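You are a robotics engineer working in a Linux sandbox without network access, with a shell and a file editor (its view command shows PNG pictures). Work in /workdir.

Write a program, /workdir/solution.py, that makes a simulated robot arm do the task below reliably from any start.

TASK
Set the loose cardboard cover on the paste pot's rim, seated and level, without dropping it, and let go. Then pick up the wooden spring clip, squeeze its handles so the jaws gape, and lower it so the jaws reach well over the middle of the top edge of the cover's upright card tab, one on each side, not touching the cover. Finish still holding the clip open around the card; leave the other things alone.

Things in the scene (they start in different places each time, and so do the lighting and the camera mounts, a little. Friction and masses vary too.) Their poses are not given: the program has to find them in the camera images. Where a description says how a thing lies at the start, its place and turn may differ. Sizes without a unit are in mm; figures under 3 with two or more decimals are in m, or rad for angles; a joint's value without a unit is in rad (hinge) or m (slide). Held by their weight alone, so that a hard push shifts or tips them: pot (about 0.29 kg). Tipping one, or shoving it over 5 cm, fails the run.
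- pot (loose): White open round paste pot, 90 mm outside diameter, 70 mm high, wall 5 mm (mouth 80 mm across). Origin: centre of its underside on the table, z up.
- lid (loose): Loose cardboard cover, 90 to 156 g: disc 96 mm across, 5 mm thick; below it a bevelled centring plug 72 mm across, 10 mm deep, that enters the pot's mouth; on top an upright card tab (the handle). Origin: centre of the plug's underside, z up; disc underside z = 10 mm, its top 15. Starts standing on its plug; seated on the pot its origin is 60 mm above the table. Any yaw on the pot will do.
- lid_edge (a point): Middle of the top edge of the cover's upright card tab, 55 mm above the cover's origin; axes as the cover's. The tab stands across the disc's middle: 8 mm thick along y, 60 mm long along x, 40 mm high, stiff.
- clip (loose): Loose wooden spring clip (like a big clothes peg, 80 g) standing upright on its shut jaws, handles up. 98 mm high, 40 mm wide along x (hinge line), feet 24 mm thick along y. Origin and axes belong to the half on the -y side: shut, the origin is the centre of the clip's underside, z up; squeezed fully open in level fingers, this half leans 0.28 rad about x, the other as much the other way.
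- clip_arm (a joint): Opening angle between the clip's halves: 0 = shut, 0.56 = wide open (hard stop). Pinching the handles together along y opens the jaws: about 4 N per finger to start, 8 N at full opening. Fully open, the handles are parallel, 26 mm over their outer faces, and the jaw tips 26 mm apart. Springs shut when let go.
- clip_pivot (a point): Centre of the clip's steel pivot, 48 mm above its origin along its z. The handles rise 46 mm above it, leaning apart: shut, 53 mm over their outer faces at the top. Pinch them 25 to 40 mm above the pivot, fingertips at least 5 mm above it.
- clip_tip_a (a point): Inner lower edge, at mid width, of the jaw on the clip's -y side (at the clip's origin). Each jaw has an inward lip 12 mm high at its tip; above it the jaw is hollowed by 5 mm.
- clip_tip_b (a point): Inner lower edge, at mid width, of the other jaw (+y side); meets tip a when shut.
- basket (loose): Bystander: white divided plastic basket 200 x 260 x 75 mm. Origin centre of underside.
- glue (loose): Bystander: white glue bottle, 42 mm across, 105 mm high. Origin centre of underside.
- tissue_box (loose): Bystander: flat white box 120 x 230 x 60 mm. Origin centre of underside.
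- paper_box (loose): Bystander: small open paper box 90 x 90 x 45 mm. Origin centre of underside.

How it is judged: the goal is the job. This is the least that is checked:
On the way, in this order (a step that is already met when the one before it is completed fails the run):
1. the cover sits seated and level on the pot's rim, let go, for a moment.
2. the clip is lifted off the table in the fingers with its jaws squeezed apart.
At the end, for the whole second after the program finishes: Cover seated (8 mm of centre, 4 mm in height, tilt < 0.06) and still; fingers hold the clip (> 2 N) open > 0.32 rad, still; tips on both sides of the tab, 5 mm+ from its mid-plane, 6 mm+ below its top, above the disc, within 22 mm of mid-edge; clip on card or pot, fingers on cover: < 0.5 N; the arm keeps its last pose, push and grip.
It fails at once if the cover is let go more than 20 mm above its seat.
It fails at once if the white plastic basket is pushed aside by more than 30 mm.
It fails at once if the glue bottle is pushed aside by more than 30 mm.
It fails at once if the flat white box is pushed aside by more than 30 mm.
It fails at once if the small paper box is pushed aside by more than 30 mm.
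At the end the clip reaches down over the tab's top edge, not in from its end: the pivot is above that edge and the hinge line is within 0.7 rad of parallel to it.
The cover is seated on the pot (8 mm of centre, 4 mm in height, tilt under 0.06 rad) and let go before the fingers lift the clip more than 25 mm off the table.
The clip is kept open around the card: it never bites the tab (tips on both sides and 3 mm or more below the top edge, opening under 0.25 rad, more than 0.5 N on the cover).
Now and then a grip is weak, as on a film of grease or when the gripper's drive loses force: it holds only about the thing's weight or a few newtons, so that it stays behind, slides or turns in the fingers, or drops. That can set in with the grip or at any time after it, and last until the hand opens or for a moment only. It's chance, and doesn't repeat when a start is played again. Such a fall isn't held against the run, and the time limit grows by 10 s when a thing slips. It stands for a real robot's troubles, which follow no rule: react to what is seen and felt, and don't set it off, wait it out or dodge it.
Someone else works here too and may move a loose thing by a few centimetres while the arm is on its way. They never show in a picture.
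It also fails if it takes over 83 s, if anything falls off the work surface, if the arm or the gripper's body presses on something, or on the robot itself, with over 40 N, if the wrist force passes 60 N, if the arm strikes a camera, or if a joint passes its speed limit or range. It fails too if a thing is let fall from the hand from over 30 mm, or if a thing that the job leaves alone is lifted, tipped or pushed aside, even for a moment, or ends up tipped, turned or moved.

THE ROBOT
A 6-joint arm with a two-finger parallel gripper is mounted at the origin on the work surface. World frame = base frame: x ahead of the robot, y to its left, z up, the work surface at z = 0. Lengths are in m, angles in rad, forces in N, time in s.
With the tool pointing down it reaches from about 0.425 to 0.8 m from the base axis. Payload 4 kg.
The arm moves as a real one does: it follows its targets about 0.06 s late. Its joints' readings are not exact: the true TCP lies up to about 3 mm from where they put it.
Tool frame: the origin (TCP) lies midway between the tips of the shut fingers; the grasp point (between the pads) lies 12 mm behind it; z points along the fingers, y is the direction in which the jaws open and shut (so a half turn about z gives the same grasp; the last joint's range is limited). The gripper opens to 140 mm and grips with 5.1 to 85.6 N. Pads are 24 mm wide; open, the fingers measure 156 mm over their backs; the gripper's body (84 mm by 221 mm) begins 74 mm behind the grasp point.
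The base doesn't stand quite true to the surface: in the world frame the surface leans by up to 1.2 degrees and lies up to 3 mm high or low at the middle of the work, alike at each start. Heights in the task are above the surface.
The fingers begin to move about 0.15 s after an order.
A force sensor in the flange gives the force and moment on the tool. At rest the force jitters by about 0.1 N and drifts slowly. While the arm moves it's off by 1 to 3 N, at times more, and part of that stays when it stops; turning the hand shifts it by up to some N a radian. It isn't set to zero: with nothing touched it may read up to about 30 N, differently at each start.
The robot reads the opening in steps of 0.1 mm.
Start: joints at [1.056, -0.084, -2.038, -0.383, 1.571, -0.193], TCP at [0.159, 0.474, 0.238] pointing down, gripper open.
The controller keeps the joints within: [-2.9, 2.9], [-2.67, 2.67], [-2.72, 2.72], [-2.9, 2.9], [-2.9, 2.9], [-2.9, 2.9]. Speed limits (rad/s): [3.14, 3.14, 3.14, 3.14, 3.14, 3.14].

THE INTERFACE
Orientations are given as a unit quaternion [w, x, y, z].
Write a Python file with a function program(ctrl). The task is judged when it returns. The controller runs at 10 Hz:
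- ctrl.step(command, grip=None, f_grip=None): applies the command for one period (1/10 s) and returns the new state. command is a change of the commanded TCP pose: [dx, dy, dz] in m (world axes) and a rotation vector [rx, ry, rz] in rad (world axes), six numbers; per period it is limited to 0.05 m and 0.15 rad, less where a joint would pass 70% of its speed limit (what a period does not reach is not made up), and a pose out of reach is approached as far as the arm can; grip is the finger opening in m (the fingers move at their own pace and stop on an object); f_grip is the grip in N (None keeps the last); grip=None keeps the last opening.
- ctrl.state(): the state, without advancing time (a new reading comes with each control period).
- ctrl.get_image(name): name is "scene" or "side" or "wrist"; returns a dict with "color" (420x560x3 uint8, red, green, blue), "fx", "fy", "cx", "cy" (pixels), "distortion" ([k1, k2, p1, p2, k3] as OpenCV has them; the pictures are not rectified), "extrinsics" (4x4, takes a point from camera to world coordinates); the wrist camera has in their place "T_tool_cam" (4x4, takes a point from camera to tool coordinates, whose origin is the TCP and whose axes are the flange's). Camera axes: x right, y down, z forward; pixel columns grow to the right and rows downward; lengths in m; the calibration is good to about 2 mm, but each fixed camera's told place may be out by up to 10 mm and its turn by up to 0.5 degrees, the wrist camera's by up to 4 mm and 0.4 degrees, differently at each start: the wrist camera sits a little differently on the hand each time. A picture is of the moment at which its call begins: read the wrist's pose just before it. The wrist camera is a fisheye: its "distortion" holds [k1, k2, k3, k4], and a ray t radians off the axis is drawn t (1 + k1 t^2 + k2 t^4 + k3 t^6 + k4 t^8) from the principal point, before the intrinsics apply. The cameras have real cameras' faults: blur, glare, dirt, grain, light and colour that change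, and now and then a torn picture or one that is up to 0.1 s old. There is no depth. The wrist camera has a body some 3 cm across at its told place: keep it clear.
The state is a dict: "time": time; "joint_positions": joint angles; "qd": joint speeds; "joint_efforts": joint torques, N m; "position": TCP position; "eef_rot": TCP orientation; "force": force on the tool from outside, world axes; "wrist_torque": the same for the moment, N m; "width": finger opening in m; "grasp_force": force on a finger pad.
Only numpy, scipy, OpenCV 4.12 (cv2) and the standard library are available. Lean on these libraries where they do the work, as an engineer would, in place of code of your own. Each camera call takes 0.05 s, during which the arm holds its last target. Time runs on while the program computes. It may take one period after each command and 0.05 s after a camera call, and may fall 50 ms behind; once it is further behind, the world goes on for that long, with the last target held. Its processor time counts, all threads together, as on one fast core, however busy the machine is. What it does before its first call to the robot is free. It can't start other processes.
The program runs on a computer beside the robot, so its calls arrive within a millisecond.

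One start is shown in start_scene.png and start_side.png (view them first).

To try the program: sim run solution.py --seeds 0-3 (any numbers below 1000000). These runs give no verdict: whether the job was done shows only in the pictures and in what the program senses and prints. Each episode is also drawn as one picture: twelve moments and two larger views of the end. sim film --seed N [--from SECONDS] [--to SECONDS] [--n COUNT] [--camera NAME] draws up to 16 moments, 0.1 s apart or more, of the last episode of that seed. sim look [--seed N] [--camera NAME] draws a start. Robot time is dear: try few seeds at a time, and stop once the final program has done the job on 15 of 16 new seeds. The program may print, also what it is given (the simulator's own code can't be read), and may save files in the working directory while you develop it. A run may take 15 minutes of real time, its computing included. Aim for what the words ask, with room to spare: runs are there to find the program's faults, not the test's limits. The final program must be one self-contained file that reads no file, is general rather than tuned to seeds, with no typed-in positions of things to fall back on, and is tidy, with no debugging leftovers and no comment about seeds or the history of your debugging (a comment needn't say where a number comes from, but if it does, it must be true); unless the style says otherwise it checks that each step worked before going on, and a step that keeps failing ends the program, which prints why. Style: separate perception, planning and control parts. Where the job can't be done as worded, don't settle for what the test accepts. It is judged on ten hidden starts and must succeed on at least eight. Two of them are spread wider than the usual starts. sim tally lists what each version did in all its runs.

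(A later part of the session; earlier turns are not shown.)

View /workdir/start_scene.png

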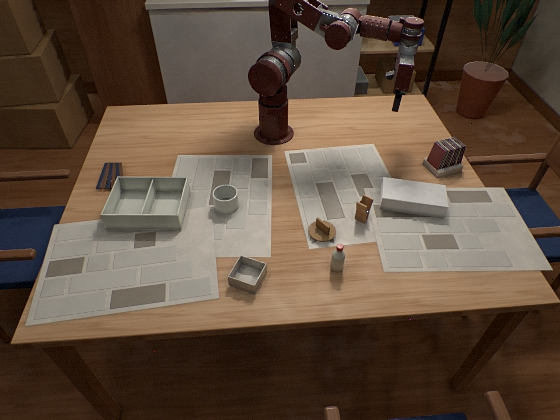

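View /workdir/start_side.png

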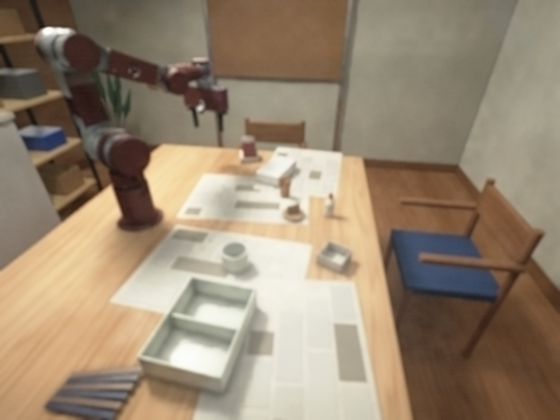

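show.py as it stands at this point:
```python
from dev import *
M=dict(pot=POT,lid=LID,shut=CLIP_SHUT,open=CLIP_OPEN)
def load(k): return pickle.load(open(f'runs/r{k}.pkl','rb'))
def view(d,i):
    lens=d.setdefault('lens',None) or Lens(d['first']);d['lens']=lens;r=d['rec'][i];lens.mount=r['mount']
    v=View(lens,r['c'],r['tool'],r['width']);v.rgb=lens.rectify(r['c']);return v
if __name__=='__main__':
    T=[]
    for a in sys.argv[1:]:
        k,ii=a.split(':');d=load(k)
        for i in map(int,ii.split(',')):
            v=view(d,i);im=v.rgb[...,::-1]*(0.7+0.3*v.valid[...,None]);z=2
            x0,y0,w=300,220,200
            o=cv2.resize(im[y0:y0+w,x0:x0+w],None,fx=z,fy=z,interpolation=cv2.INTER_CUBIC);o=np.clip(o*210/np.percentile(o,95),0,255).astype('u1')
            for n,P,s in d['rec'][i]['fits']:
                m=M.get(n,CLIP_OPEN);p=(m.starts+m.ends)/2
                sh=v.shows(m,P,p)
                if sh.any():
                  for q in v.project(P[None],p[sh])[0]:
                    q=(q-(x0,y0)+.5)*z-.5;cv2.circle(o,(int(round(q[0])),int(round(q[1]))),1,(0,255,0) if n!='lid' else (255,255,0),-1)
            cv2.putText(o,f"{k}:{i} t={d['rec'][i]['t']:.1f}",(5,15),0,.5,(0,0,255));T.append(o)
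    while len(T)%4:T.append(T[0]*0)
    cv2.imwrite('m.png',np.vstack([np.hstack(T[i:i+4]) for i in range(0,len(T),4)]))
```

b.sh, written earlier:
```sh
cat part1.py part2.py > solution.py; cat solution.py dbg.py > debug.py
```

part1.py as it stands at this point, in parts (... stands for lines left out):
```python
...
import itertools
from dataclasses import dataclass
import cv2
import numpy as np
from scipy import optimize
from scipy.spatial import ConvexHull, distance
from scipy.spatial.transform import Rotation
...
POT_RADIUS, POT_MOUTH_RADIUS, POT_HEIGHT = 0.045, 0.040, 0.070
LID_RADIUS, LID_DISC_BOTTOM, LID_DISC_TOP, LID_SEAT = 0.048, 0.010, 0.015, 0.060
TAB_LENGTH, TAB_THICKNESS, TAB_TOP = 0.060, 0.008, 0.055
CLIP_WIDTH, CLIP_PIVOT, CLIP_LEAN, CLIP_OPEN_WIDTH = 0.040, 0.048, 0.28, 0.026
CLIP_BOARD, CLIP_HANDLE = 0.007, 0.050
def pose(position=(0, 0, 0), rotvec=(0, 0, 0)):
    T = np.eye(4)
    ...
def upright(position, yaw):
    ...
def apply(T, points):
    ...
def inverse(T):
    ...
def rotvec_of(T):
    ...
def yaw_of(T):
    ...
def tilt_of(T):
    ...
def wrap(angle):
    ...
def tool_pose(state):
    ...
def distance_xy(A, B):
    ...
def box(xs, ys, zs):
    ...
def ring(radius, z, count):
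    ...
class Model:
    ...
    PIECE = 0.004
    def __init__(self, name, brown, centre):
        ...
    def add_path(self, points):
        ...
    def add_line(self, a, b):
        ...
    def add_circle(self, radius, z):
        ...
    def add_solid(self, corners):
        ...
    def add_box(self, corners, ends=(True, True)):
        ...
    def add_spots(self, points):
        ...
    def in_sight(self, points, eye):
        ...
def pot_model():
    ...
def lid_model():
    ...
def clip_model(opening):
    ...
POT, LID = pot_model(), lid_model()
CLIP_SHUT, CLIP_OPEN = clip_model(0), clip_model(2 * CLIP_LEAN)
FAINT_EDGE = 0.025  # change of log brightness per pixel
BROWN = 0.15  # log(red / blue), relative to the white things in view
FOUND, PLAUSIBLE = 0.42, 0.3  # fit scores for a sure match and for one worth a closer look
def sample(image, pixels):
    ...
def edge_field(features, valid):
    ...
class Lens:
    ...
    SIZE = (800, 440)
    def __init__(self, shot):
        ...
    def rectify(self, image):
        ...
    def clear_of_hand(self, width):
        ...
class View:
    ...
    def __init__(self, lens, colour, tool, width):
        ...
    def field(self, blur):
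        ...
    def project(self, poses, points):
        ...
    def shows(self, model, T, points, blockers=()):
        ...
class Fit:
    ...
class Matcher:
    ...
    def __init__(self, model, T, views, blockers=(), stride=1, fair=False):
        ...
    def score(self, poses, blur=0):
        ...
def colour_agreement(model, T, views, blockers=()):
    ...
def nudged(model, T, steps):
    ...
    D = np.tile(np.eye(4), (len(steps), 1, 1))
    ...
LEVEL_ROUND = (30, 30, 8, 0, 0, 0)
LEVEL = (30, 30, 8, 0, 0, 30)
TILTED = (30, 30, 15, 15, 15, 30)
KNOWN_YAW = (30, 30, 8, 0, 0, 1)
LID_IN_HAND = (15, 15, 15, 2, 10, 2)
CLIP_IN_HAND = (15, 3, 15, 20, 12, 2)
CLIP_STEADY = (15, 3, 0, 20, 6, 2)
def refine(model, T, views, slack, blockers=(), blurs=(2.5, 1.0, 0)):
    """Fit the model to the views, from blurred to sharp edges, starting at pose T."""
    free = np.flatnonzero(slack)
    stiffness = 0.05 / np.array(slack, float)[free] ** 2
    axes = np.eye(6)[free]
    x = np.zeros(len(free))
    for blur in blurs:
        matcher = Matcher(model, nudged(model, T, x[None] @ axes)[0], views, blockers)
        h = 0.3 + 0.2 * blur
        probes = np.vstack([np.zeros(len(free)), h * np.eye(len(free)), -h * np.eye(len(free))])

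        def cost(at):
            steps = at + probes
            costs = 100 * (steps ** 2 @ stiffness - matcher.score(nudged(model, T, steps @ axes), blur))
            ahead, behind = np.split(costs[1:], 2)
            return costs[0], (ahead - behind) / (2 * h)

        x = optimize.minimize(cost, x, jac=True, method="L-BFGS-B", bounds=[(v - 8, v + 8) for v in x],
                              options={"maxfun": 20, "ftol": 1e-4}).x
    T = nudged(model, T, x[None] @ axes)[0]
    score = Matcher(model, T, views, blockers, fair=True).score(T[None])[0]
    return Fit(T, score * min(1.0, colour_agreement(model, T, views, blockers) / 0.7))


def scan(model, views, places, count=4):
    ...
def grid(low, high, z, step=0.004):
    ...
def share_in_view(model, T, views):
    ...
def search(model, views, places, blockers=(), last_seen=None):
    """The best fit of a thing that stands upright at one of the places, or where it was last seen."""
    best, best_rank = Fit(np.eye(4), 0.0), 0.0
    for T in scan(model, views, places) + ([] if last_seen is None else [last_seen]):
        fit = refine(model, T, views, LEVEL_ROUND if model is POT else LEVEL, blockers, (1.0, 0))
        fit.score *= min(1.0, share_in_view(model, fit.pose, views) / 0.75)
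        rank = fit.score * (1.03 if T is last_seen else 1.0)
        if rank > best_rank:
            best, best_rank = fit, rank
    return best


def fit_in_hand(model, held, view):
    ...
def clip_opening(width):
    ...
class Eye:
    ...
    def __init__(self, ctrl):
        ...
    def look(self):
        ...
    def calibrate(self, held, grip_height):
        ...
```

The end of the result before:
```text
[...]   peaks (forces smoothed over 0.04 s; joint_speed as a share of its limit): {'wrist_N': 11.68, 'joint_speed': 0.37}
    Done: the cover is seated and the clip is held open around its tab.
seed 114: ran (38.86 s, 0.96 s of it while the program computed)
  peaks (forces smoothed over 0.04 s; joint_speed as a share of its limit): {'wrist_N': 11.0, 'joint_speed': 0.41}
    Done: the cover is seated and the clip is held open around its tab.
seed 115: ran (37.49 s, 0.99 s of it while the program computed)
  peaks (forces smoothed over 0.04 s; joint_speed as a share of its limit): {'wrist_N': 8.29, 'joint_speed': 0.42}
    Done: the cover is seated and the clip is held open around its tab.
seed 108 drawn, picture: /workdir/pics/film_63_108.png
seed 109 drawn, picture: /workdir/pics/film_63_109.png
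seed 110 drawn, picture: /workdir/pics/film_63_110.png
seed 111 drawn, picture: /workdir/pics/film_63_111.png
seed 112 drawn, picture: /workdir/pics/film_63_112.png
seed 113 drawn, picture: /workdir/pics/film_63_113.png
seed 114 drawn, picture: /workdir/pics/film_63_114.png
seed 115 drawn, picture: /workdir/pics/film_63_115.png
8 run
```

```bash
cd /workdir; sim run debug.py --seeds 102 | tail -5; tail -22 logs/r32.txt; grep -h "fit_in_hand open" logs/r2[2-9].txt logs/r3[01].txt | awk '{print $5}' | sort | head -8; python3 show.py 32:$(grep -o "fit_in_hand open v[0-9]*" logs/r32.txt | head -1 | grep -o '[0-9]*$' | awk '{print $1-3","$1-2","$1-1","$1}'); python3 - <<'E'
import cv2,glob,numpy as np
T=[]
for s in range(100,116):
    im=cv2.imread(glob.glob(f'pics/film_*_{s}.png')[0]);o=cv2.resize(im[850:960,240:350],None,fx=3.4,fy=3.4,interpolation=cv2.INTER_CUBIC);cv2.putText(o,str(s),(5,20),0,.7,(0,0,255),2);T.append(o)
cv2.imwrite('m2.png',np.vstack([np.hstack(T[i:i+4]) for i in range(0,16,4)]))
E
```

View /workdir/m.png

View /workdir/m2.png

```text
    50.7 s: can't make out the clip in the fingers
    Giving up, because it keeps failing: can't make out the clip in the fingers
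    run 32
seed 102 drawn, picture: /workdir/pics/film_64_102.png
1 run
29.7 search shut v14 0.83 [ 571.2 -104.8   -7.4] [33.3  0.   0. ]
31.4 feel False [-0.1  0.2 -0.3] z 63.7 w 80.0
31.6 refine shut v15 0.60 [ 571.6 -104.7   -5.3] [33.1  0.   0. ]
33.7 fit_in_hand open v16 0.26 [  1.1   0.9 -70.8] [ 0.  -0.7  0.4]
33.7 >>> 33.7 s: can't make out the clip in the fingers
34.1 fit_in_hand open v17 0.18 [  1.    0.8 -70.8] [0.1 0.2 0.4]
35.4 feel True [ 1.2 -0.2  2. ] z 67.8 w 25.4
37.2 search shut v18 0.82 [ 571.  -102.6   -2.5] [33.  0.  0.]
38.1 search shut v19 0.80 [ 570.5 -103.3   -4.3] [32.9  0.   0. ]
39.9 feel False [-0.1  0.2 -0.3] z 63.6 w 80.0
40.0 refine shut v20 0.60 [ 570.8 -103.8   -4.6] [32.9  0.   0. ]
42.1 fit_in_hand open v21 0.22 [  0.7   1.  -70.8] [ 0.1 -0.4  0.5]
42.1 >>> 42.1 s: can't make out the clip in the fingers
42.6 fit_in_hand open v22 0.26 [  0.7   1.1 -70.8] [ 0.2 -0.3  0.6]
43.9 feel True [ 1.2 -0.3  2. ] z 67.7 w 25.4
45.7 search shut v23 0.83 [ 570.3 -101.8   -1.4] [32.8  0.   0. ]
46.6 search shut v24 0.79 [ 569.4 -102.4   -3.9] [32.7  0.   0. ]
48.5 feel False [-0.1  0.2 -0.2] z 63.7 w 80.0
48.6 refine shut v25 0.79 [ 569.6 -102.7   -4.5] [32.  0.  0.]
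50.7 fit_in_hand open v26 0.22 [  0.2   0.4 -70.9] [0.7 0.5 0.2]
50.7 >>> 50.7 s: can't make out the clip in the fingers
50.7 >>> Giving up, because it keeps failing: can't make out the clip in the fingers
0.38
0.57
0.57
0.59
0.61
0.62
0.65
0.69
```

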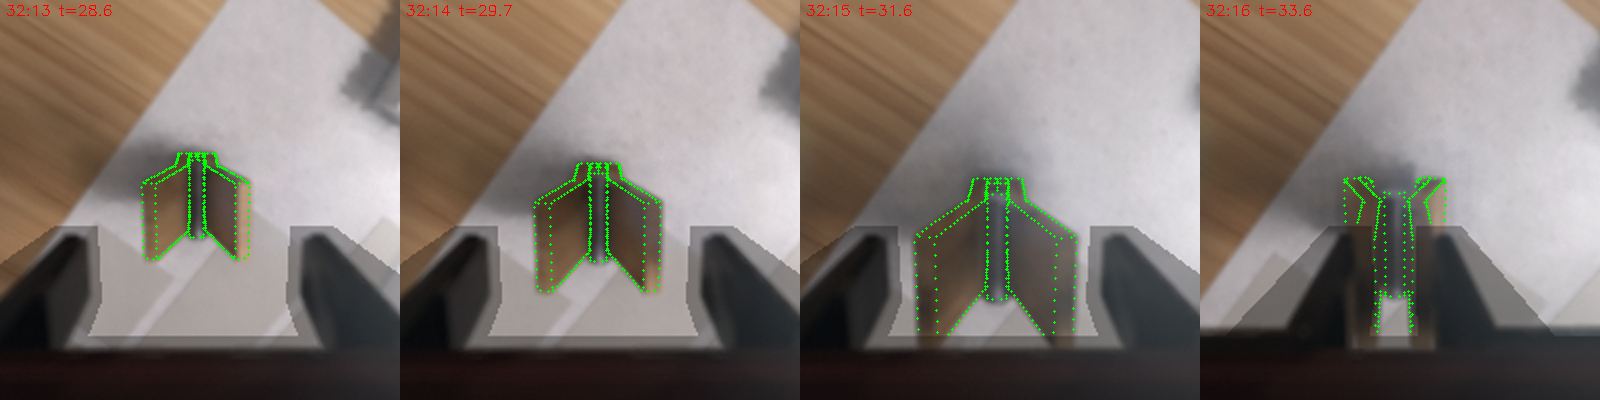

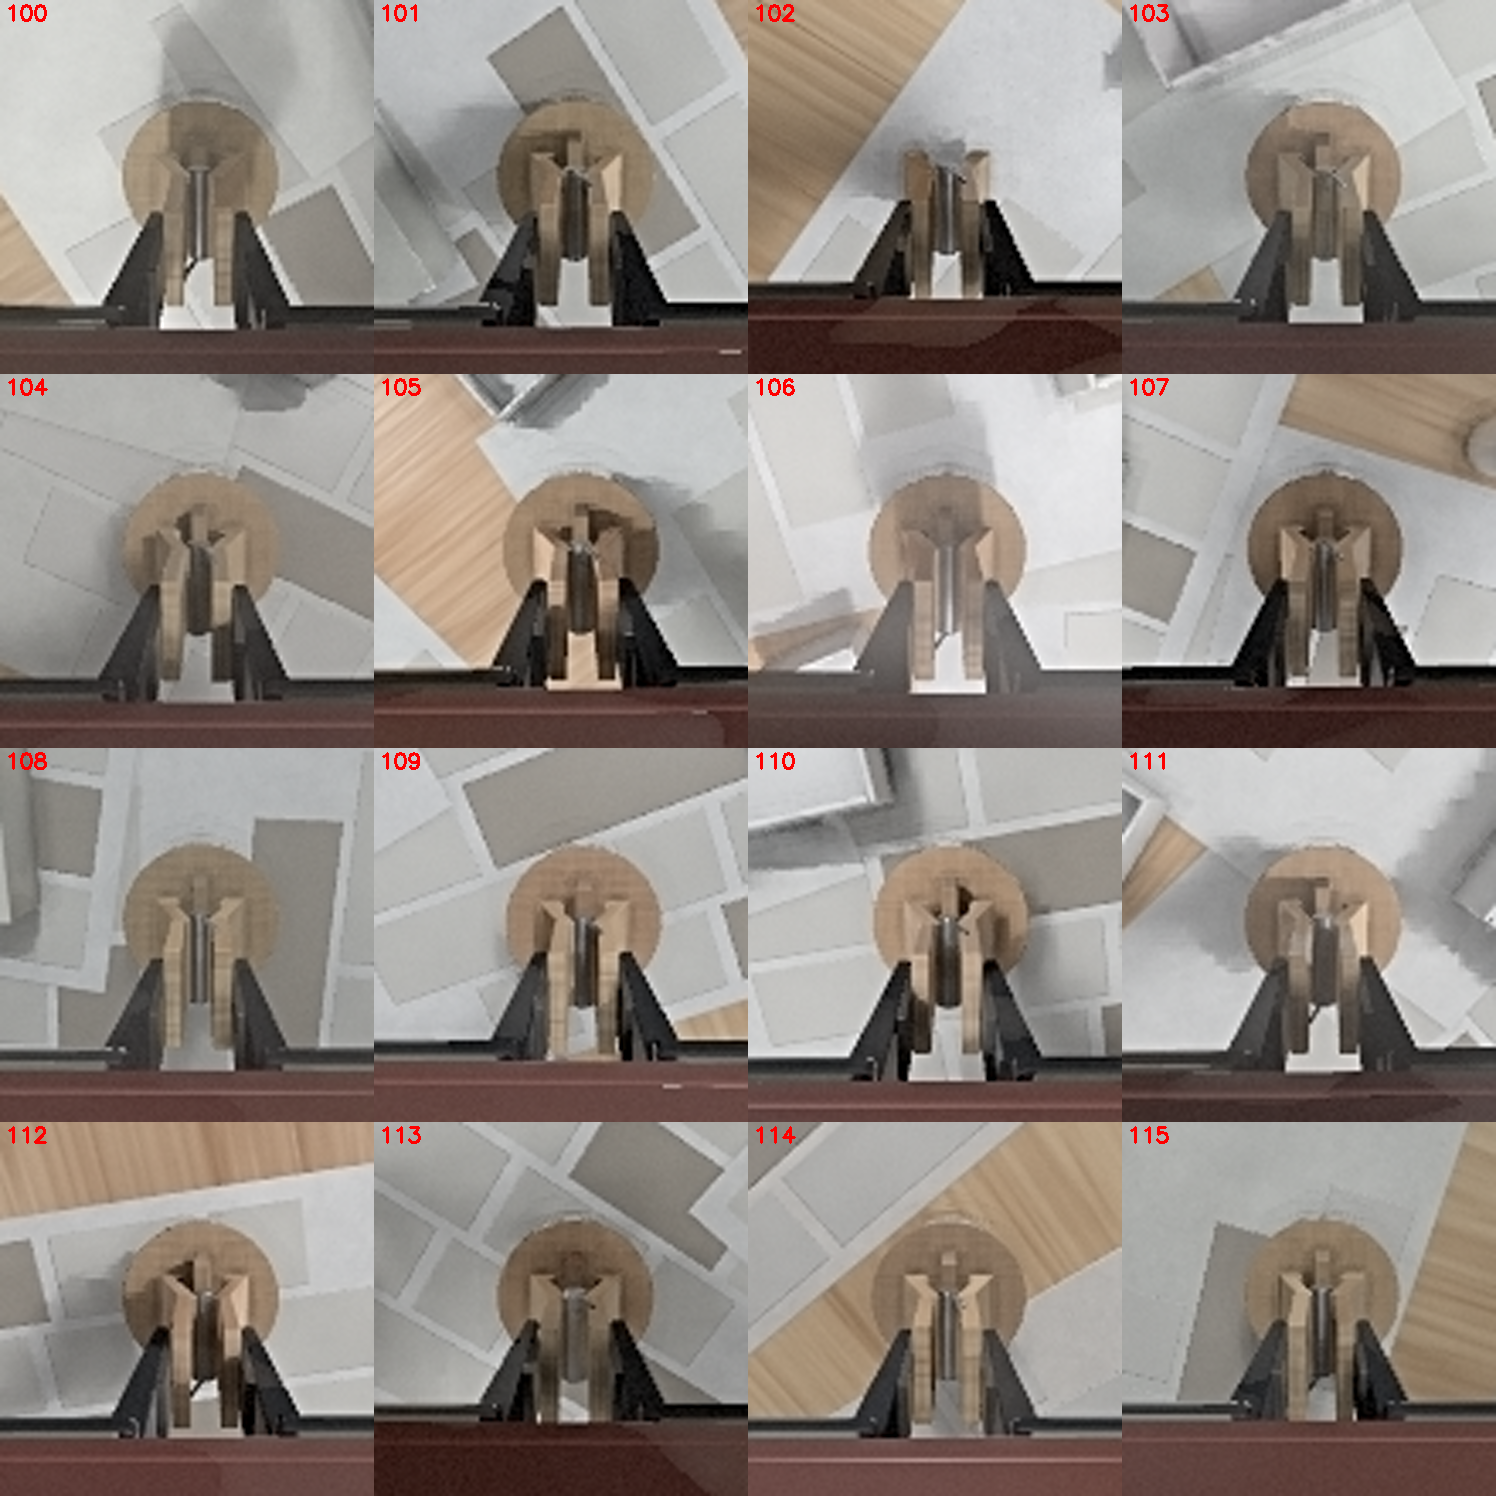

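```bash
cd /workdir; python3 - <<'E'
s=open('part1.py').read()
s=s.replace('''    score = Matcher(model, T, views, blockers, fair=True).score(T[None])[0]
    return Fit(T, score * min(1.0, colour_agreement(model, T, views, blockers) / 0.7))''','''    return Fit(T, Matcher(model, T, views, blockers, fair=True).score(T[None])[0])''')
s=s.replace('''        fit.score *= min(1.0, share_in_view''','''        fit.score *= min(1.0, colour_agreement(model, fit.pose, views, blockers) / 0.7)
        fit.score *= min(1.0, share_in_view''')
open('part1.py','w').write(s)
E
sh b.sh; cat > t11.py <<'E'
from show import *
R={'open':[],'lid':[]}
for k in list(range(10,16))+list(range(17,33)):
    d=load(k)
    for i,r in enumerate(d['rec']):
        for n,P,s in r['fits']:
            if (n=='open' or n=='lid' and r['width']<.009 and P[2,3]>.008 and abs(r['tool'][2,3]-P[2,3])<.06) and r['width']<.028:
                v=view(d,i);h=inverse(v.tool)@P;f=fit_in_hand(M[n],h,v);R[n].append((f.score,np.linalg.norm(f.pose[:3,3]-h[:3,3])*1000,k,i))
for n in R:
    a=np.array(R[n]);print(n,len(a),'low',a[np.argsort(a[:,0])[:4]].round(2).tolist(),'jump',a[np.argsort(-a[:,1])[:4]].round(2).tolist())
E
OMP_NUM_THREADS=1 python3 t11.py
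```

```text
open 94 low [[0.59, 0.19, 27.0, 25.0], [0.59, 0.15, 22.0, 15.0], [0.6, 0.12, 19.0, 19.0], [0.6, 0.0, 21.0, 31.0]] jump [[0.67, 0.6, 21.0, 19.0], [0.81, 0.46, 11.0, 15.0], [0.78, 0.43, 20.0, 19.0], [0.65, 0.41, 21.0, 35.0]]
lid 74 low [[0.51, 0.36, 13.0, 6.0], [0.61, 0.06, 11.0, 9.0], [0.72, 0.09, 28.0, 6.0], [0.78, 0.02, 30.0, 9.0]] jump [[0.95, 0.84, 22.0, 6.0], [1.06, 0.62, 31.0, 9.0], [1.17, 0.43, 12.0, 9.0], [0.51, 0.36, 13.0, 6.0]]
```

```bash
cd /workdir; sim run solution.py --seeds 102 | grep -v -e printed -e drawn; sim run solution.py --seeds 200-207 | grep -v -e printed -e drawn; sim run solution.py --seeds 208-215 | grep -v -e printed -e drawn; python3 - <<'E'
import cv2,glob,numpy as np
T=[];U=[]
for s in range(200,216):
    im=cv2.imread(glob.glob(f'pics/film_*_{s}.png')[0]);o=cv2.resize(im[850:960,240:350],None,fx=3.4,fy=3.4,interpolation=cv2.INTER_CUBIC);cv2.putText(o,str(s),(5,20),0,.7,(0,0,255),2);T.append(o)
    o=cv2.resize(im[790:1030,770:1010],None,fx=1.8,fy=1.8,interpolation=cv2.INTER_CUBIC);cv2.putText(o,str(s),(5,20),0,.7,(0,0,255),2);U.append(o)
cv2.imwrite('m2.png',np.vstack([np.hstack(T[i:i+4]) for i in range(0,16,4)]));cv2.imwrite('m.png',np.vstack([np.hstack(U[i:i+4]) for i in range(0,16,4)]))
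E
```

View /workdir/m2.png

View /workdir/m.png

```text
seed 102: ran (40.78 s, 1.03 s of it while the program computed)
  peaks (forces smoothed over 0.04 s; joint_speed as a share of its limit): {'wrist_N': 8.1, 'joint_speed': 0.4}; upsets: ['lid was moved 26 mm at 8.5 s']
    Done: the cover is seated and the clip is held open around its tab.
1 run
seed 200: ran (43.25 s, 1.05 s of it while the program computed)
  peaks (forces smoothed over 0.04 s; joint_speed as a share of its limit): {'wrist_N': 11.19, 'joint_speed': 0.33}
    Done: the cover is seated and the clip is held open around its tab.
seed 201: ran (40.62 s, 1.02 s of it while the program computed)
  peaks (forces smoothed over 0.04 s; joint_speed as a share of its limit): {'wrist_N': 9.25, 'joint_speed': 0.42}
    Done: the cover is seated and the clip is held open around its tab.
seed 202: ran (39.26 s, 1.06 s of it while the program computed)
  peaks (forces smoothed over 0.04 s; joint_speed as a share of its limit): {'wrist_N': 16.0, 'joint_speed': 0.33}
    Done: the cover is seated and the clip is held open around its tab.
seed 203: ran (40.94 s, 0.99 s of it while the program computed)
  peaks (forces smoothed over 0.04 s; joint_speed as a share of its limit): {'wrist_N': 13.27, 'joint_speed': 0.43}; upsets: ['lid was moved 23 mm at 9.4 s']
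    Done: the cover is seated and the clip is held open around its tab.
seed 204: ran (38.58 s, 1.07 s of it while the program computed)
  peaks (forces smoothed over 0.04 s; joint_speed as a share of its limit): {'wrist_N': 7.69, 'joint_speed': 0.29}
    Done: the cover is seated and the clip is held open around its tab.
seed 205: ran (43.9 s, 1.05 s of it while the program computed)
  peaks (forces smoothed over 0.04 s; joint_speed as a share of its limit): {'wrist_N': 8.54, 'joint_speed': 0.26}; upsets: ['lid was moved 21 mm at 9.4 s']
    Done: the cover is seated and the clip is held open around its tab.
seed 206: ran (42.33 s, 1.08 s of it while the program computed)
  peaks (forces smoothed over 0.04 s; joint_speed as a share of its limit): {'wrist_N': 8.74, 'joint_speed': 0.42}; upsets: ['lid was moved 22 mm at 9.3 s']
    Done: the cover is seated and the clip is held open around its tab.
seed 207: ran (39.0 s, 0.95 s of it while the program computed)
  peaks (forces smoothed over 0.04 s; joint_speed as a share of its limit): {'wrist_N': 4.99, 'joint_speed': 0.25}; upsets: ['lid was moved 16 mm at 9.0 s']
    Done: the cover is seated and the clip is held open around its tab.
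8 run
seed 208: ran (43.88 s, 1.27 s of it while the program computed)
  peaks (forces smoothed over 0.04 s; joint_speed as a share of its limit): {'wrist_N': 8.68, 'joint_speed': 0.34}
    Done: the cover is seated and the clip is held open around its tab.
seed 209: ran (43.11 s, 0.91 s of it while the program computed)
  peaks (forces smoothed over 0.04 s; joint_speed as a share of its limit): {'wrist_N': 12.07, 'joint_speed': 0.4}
    Done: the cover is seated and the clip is held open around its tab.
seed 210: ran (39.55 s, 1.0 s of it while the program computed)
  peaks (forces smoothed over 0.04 s; joint_speed as a share of its limit): {'wrist_N': 9.53, 'joint_speed': 0.41}; upsets: ['lid was moved 23 mm at 9.0 s']
    Done: the cover is seated and the clip is held open around its tab.
seed 211: ran (41.6 s, 0.95 s of it while the program computed)
  peaks (forces smoothed over 0.04 s; joint_speed as a share of its limit): {'wrist_N': 11.06, 'joint_speed': 0.32}; upsets: ['lid was moved 22 mm at 9.8 s']
    Done: the cover is seated and the clip is held open around its tab.
seed 212: ran (41.86 s, 1.06 s of it while the program computed)
  peaks (forces smoothed over 0.04 s; joint_speed as a share of its limit): {'wrist_N': 10.48, 'joint_speed': 0.38}
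    Done: the cover is seated and the clip is held open around its tab.
seed 213: ran (42.58 s, 0.88 s of it while the program computed)
  peaks (forces smoothed over 0.04 s; joint_speed as a share of its limit): {'wrist_N': 11.43, 'joint_speed': 0.32}
    Done: the cover is seated and the clip is held open around its tab.
seed 214: ran (45.23 s, 1.27 s of it while the program computed)
  peaks (forces smoothed over 0.04 s; joint_speed as a share of its limit): {'wrist_N': 10.68, 'joint_speed': 0.3}; upsets: ['lid was moved 24 mm at 9.4 s']
    Done: the cover is seated and the clip is held open around its tab.
seed 215: ran (41.69 s, 1.04 s of it while the program computed)
  peaks (forces smoothed over 0.04 s; joint_speed as a share of its limit): {'wrist_N': 10.73, 'joint_speed': 0.28}; upsets: ['lid was moved 25 mm at 9.7 s']
    Done: the cover is seated and the clip is held open around its tab.
8 run
```

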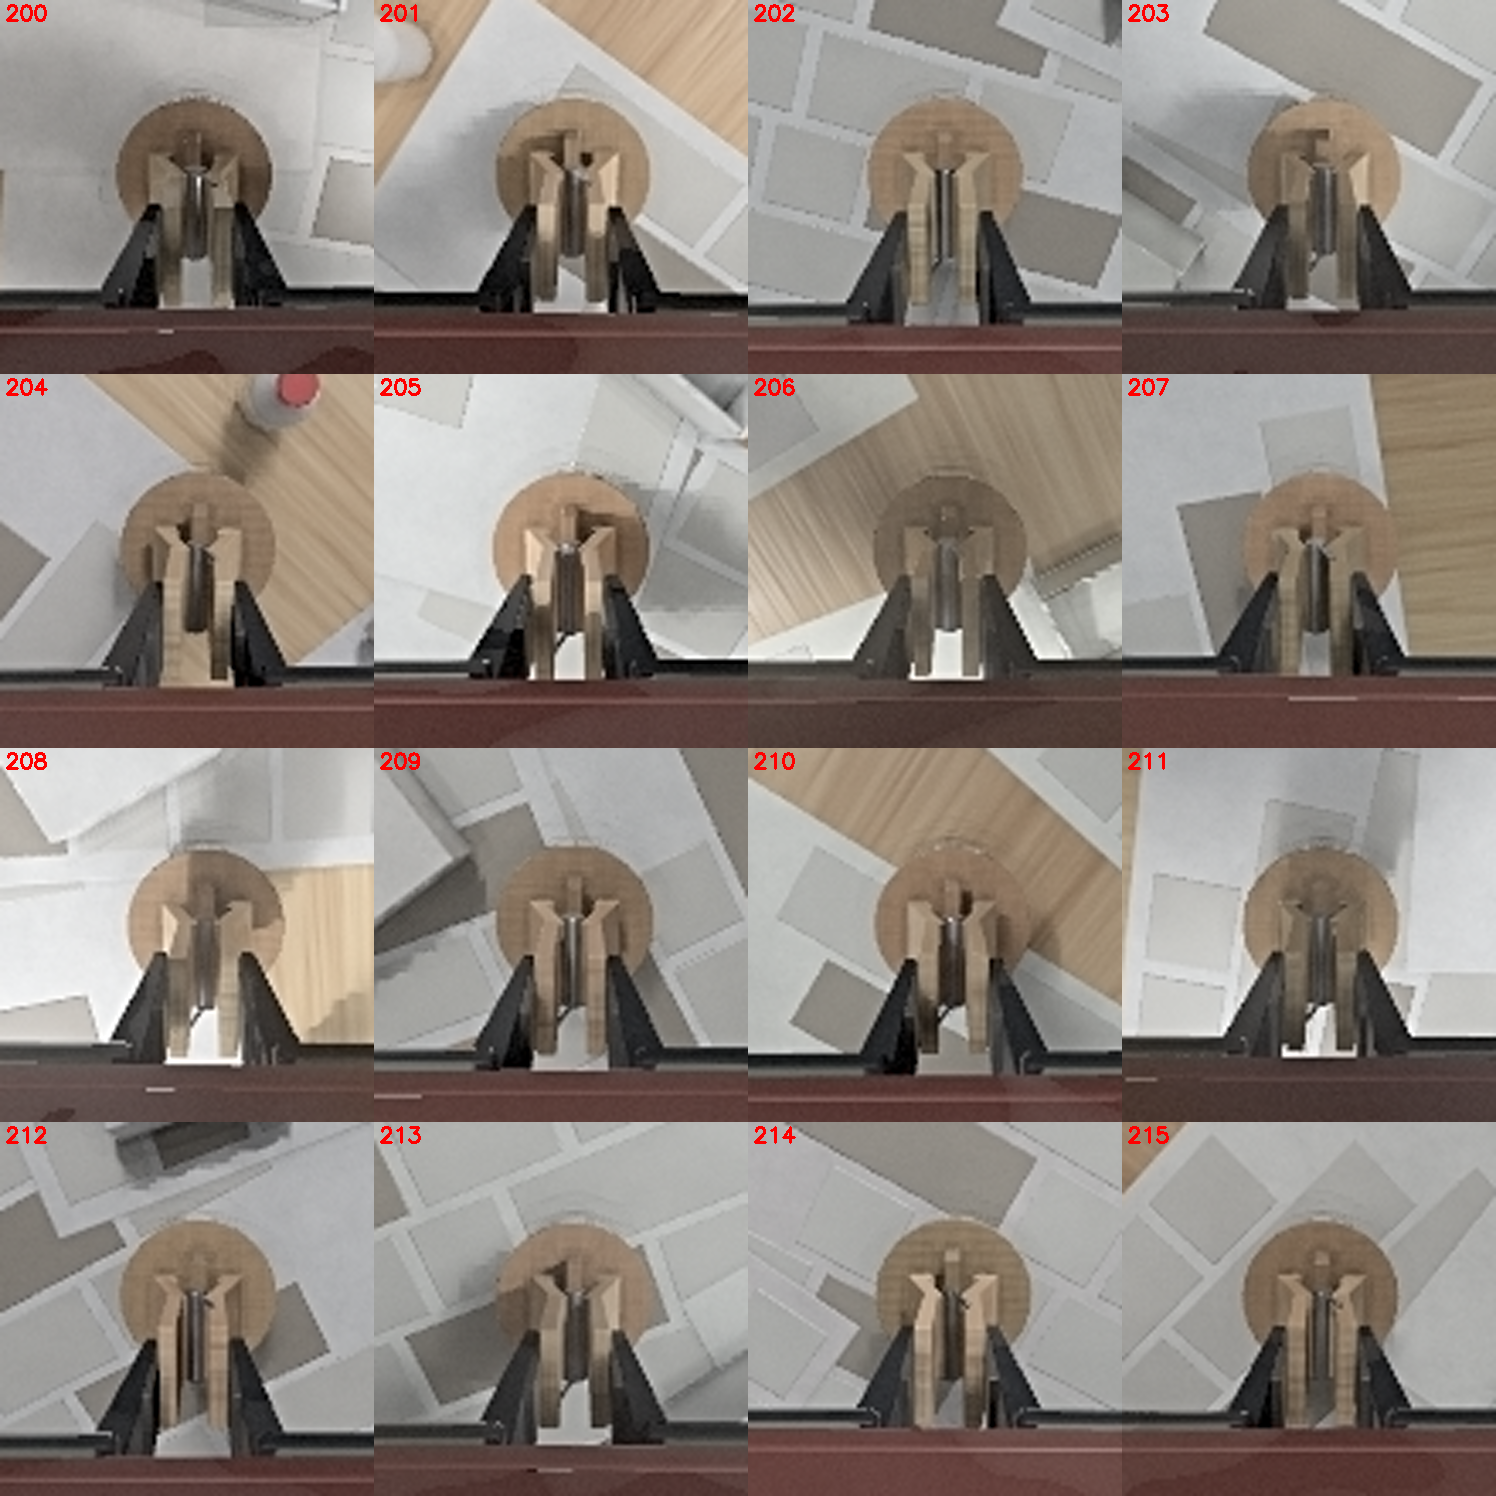

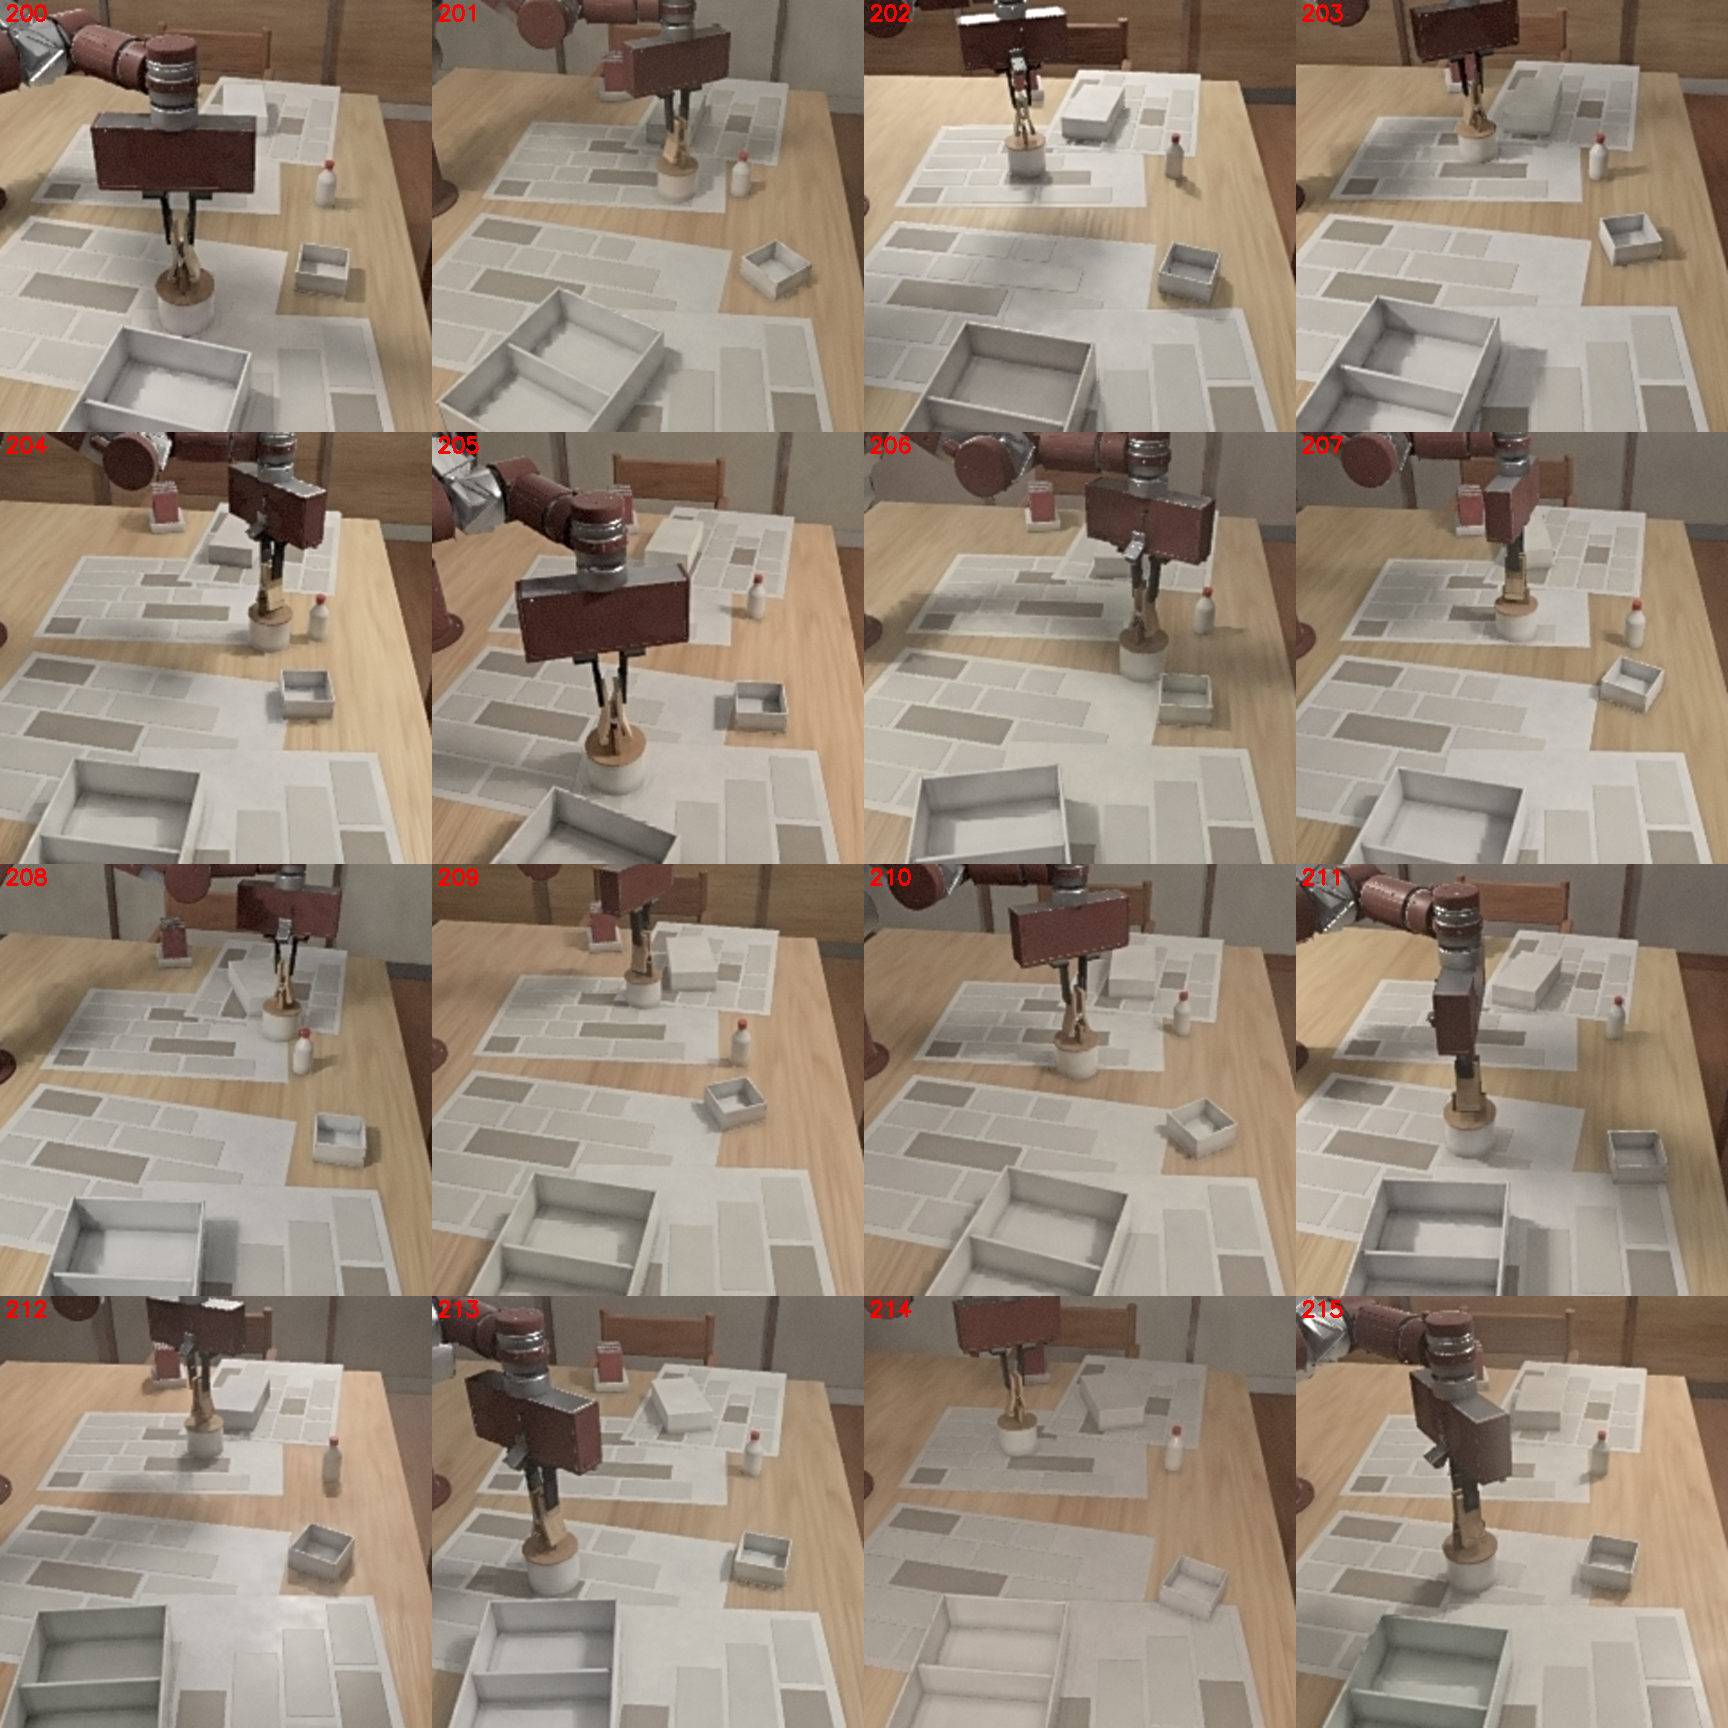

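```bash
cd /workdir; sim tally | tail -30; grep -n -i -E "seed|debug|open\(['\"f]|pickle" solution.py; wc -l solution.py; mkdir -p dev && mv t[0-9]*.py v.py probe*.py inj*.py touch.py dbg.py debug.py dev.py show.py part?.py b.sh m*.png data runs logs dev/; ls
```

```text
versions 1-4: 16 runs
version 5, touch.py: 1 runs, on seeds 1; peak wrist force 29 N, highest fall 0 mm, largest shift of a thing to be left alone 0 mm
version 6, debug.py: 8 runs, on seeds 2-9; peak wrist force 15 N, highest fall 0 mm, largest shift of a thing to be left alone 0 mm
version 7, debug.py: 12 runs, on seeds 20-31; peak wrist force 13 N, highest fall 1 mm, largest shift of a thing to be left alone 0 mm
version 8, debug.py: 5 runs, on seeds 7,26,28,30-31; peak wrist force 14 N, highest fall 0 mm, largest shift of a thing to be left alone 0 mm
version 9, inj_A.py: 1 runs, on seeds 40; peak wrist force 9 N, highest fall 96 mm, largest shift of a thing to be left alone 0 mm
version 10, inj_B.py: 1 runs, on seeds 41; peak wrist force 16 N, highest fall 6 mm, largest shift of a thing to be left alone 0 mm
version 11, inj_C.py: 1 runs, on seeds 42; peak wrist force 9 N, highest fall 1 mm, largest shift of a thing to be left alone 0 mm
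version 12, inj_D.py: 1 runs, on seeds 43; peak wrist force 11 N, highest fall 41 mm, largest shift of a thing to be left alone 0 mm
version 13, inj_E.py: 1 runs, on seeds 44; peak wrist force 7 N, highest fall 1 mm, largest shift of a thing to be left alone 0 mm
version 14, solution.py: 16 runs, on seeds 100-115; peak wrist force 12 N, highest fall 1 mm, largest shift of a thing to be left alone 0 mm
version 15, debug.py: 1 runs, on seeds 102; peak wrist force 12 N, highest fall 1 mm, largest shift of a thing to be left alone 0 mm
version 16, solution.py as it stands: 17 runs, on seeds 102,200-215; peak wrist force 16 N, highest fall 0 mm, largest shift of a thing to be left alone 0 mm
957 solution.py
dev
pics
solution.py
start_scene.png
start_side.png
```

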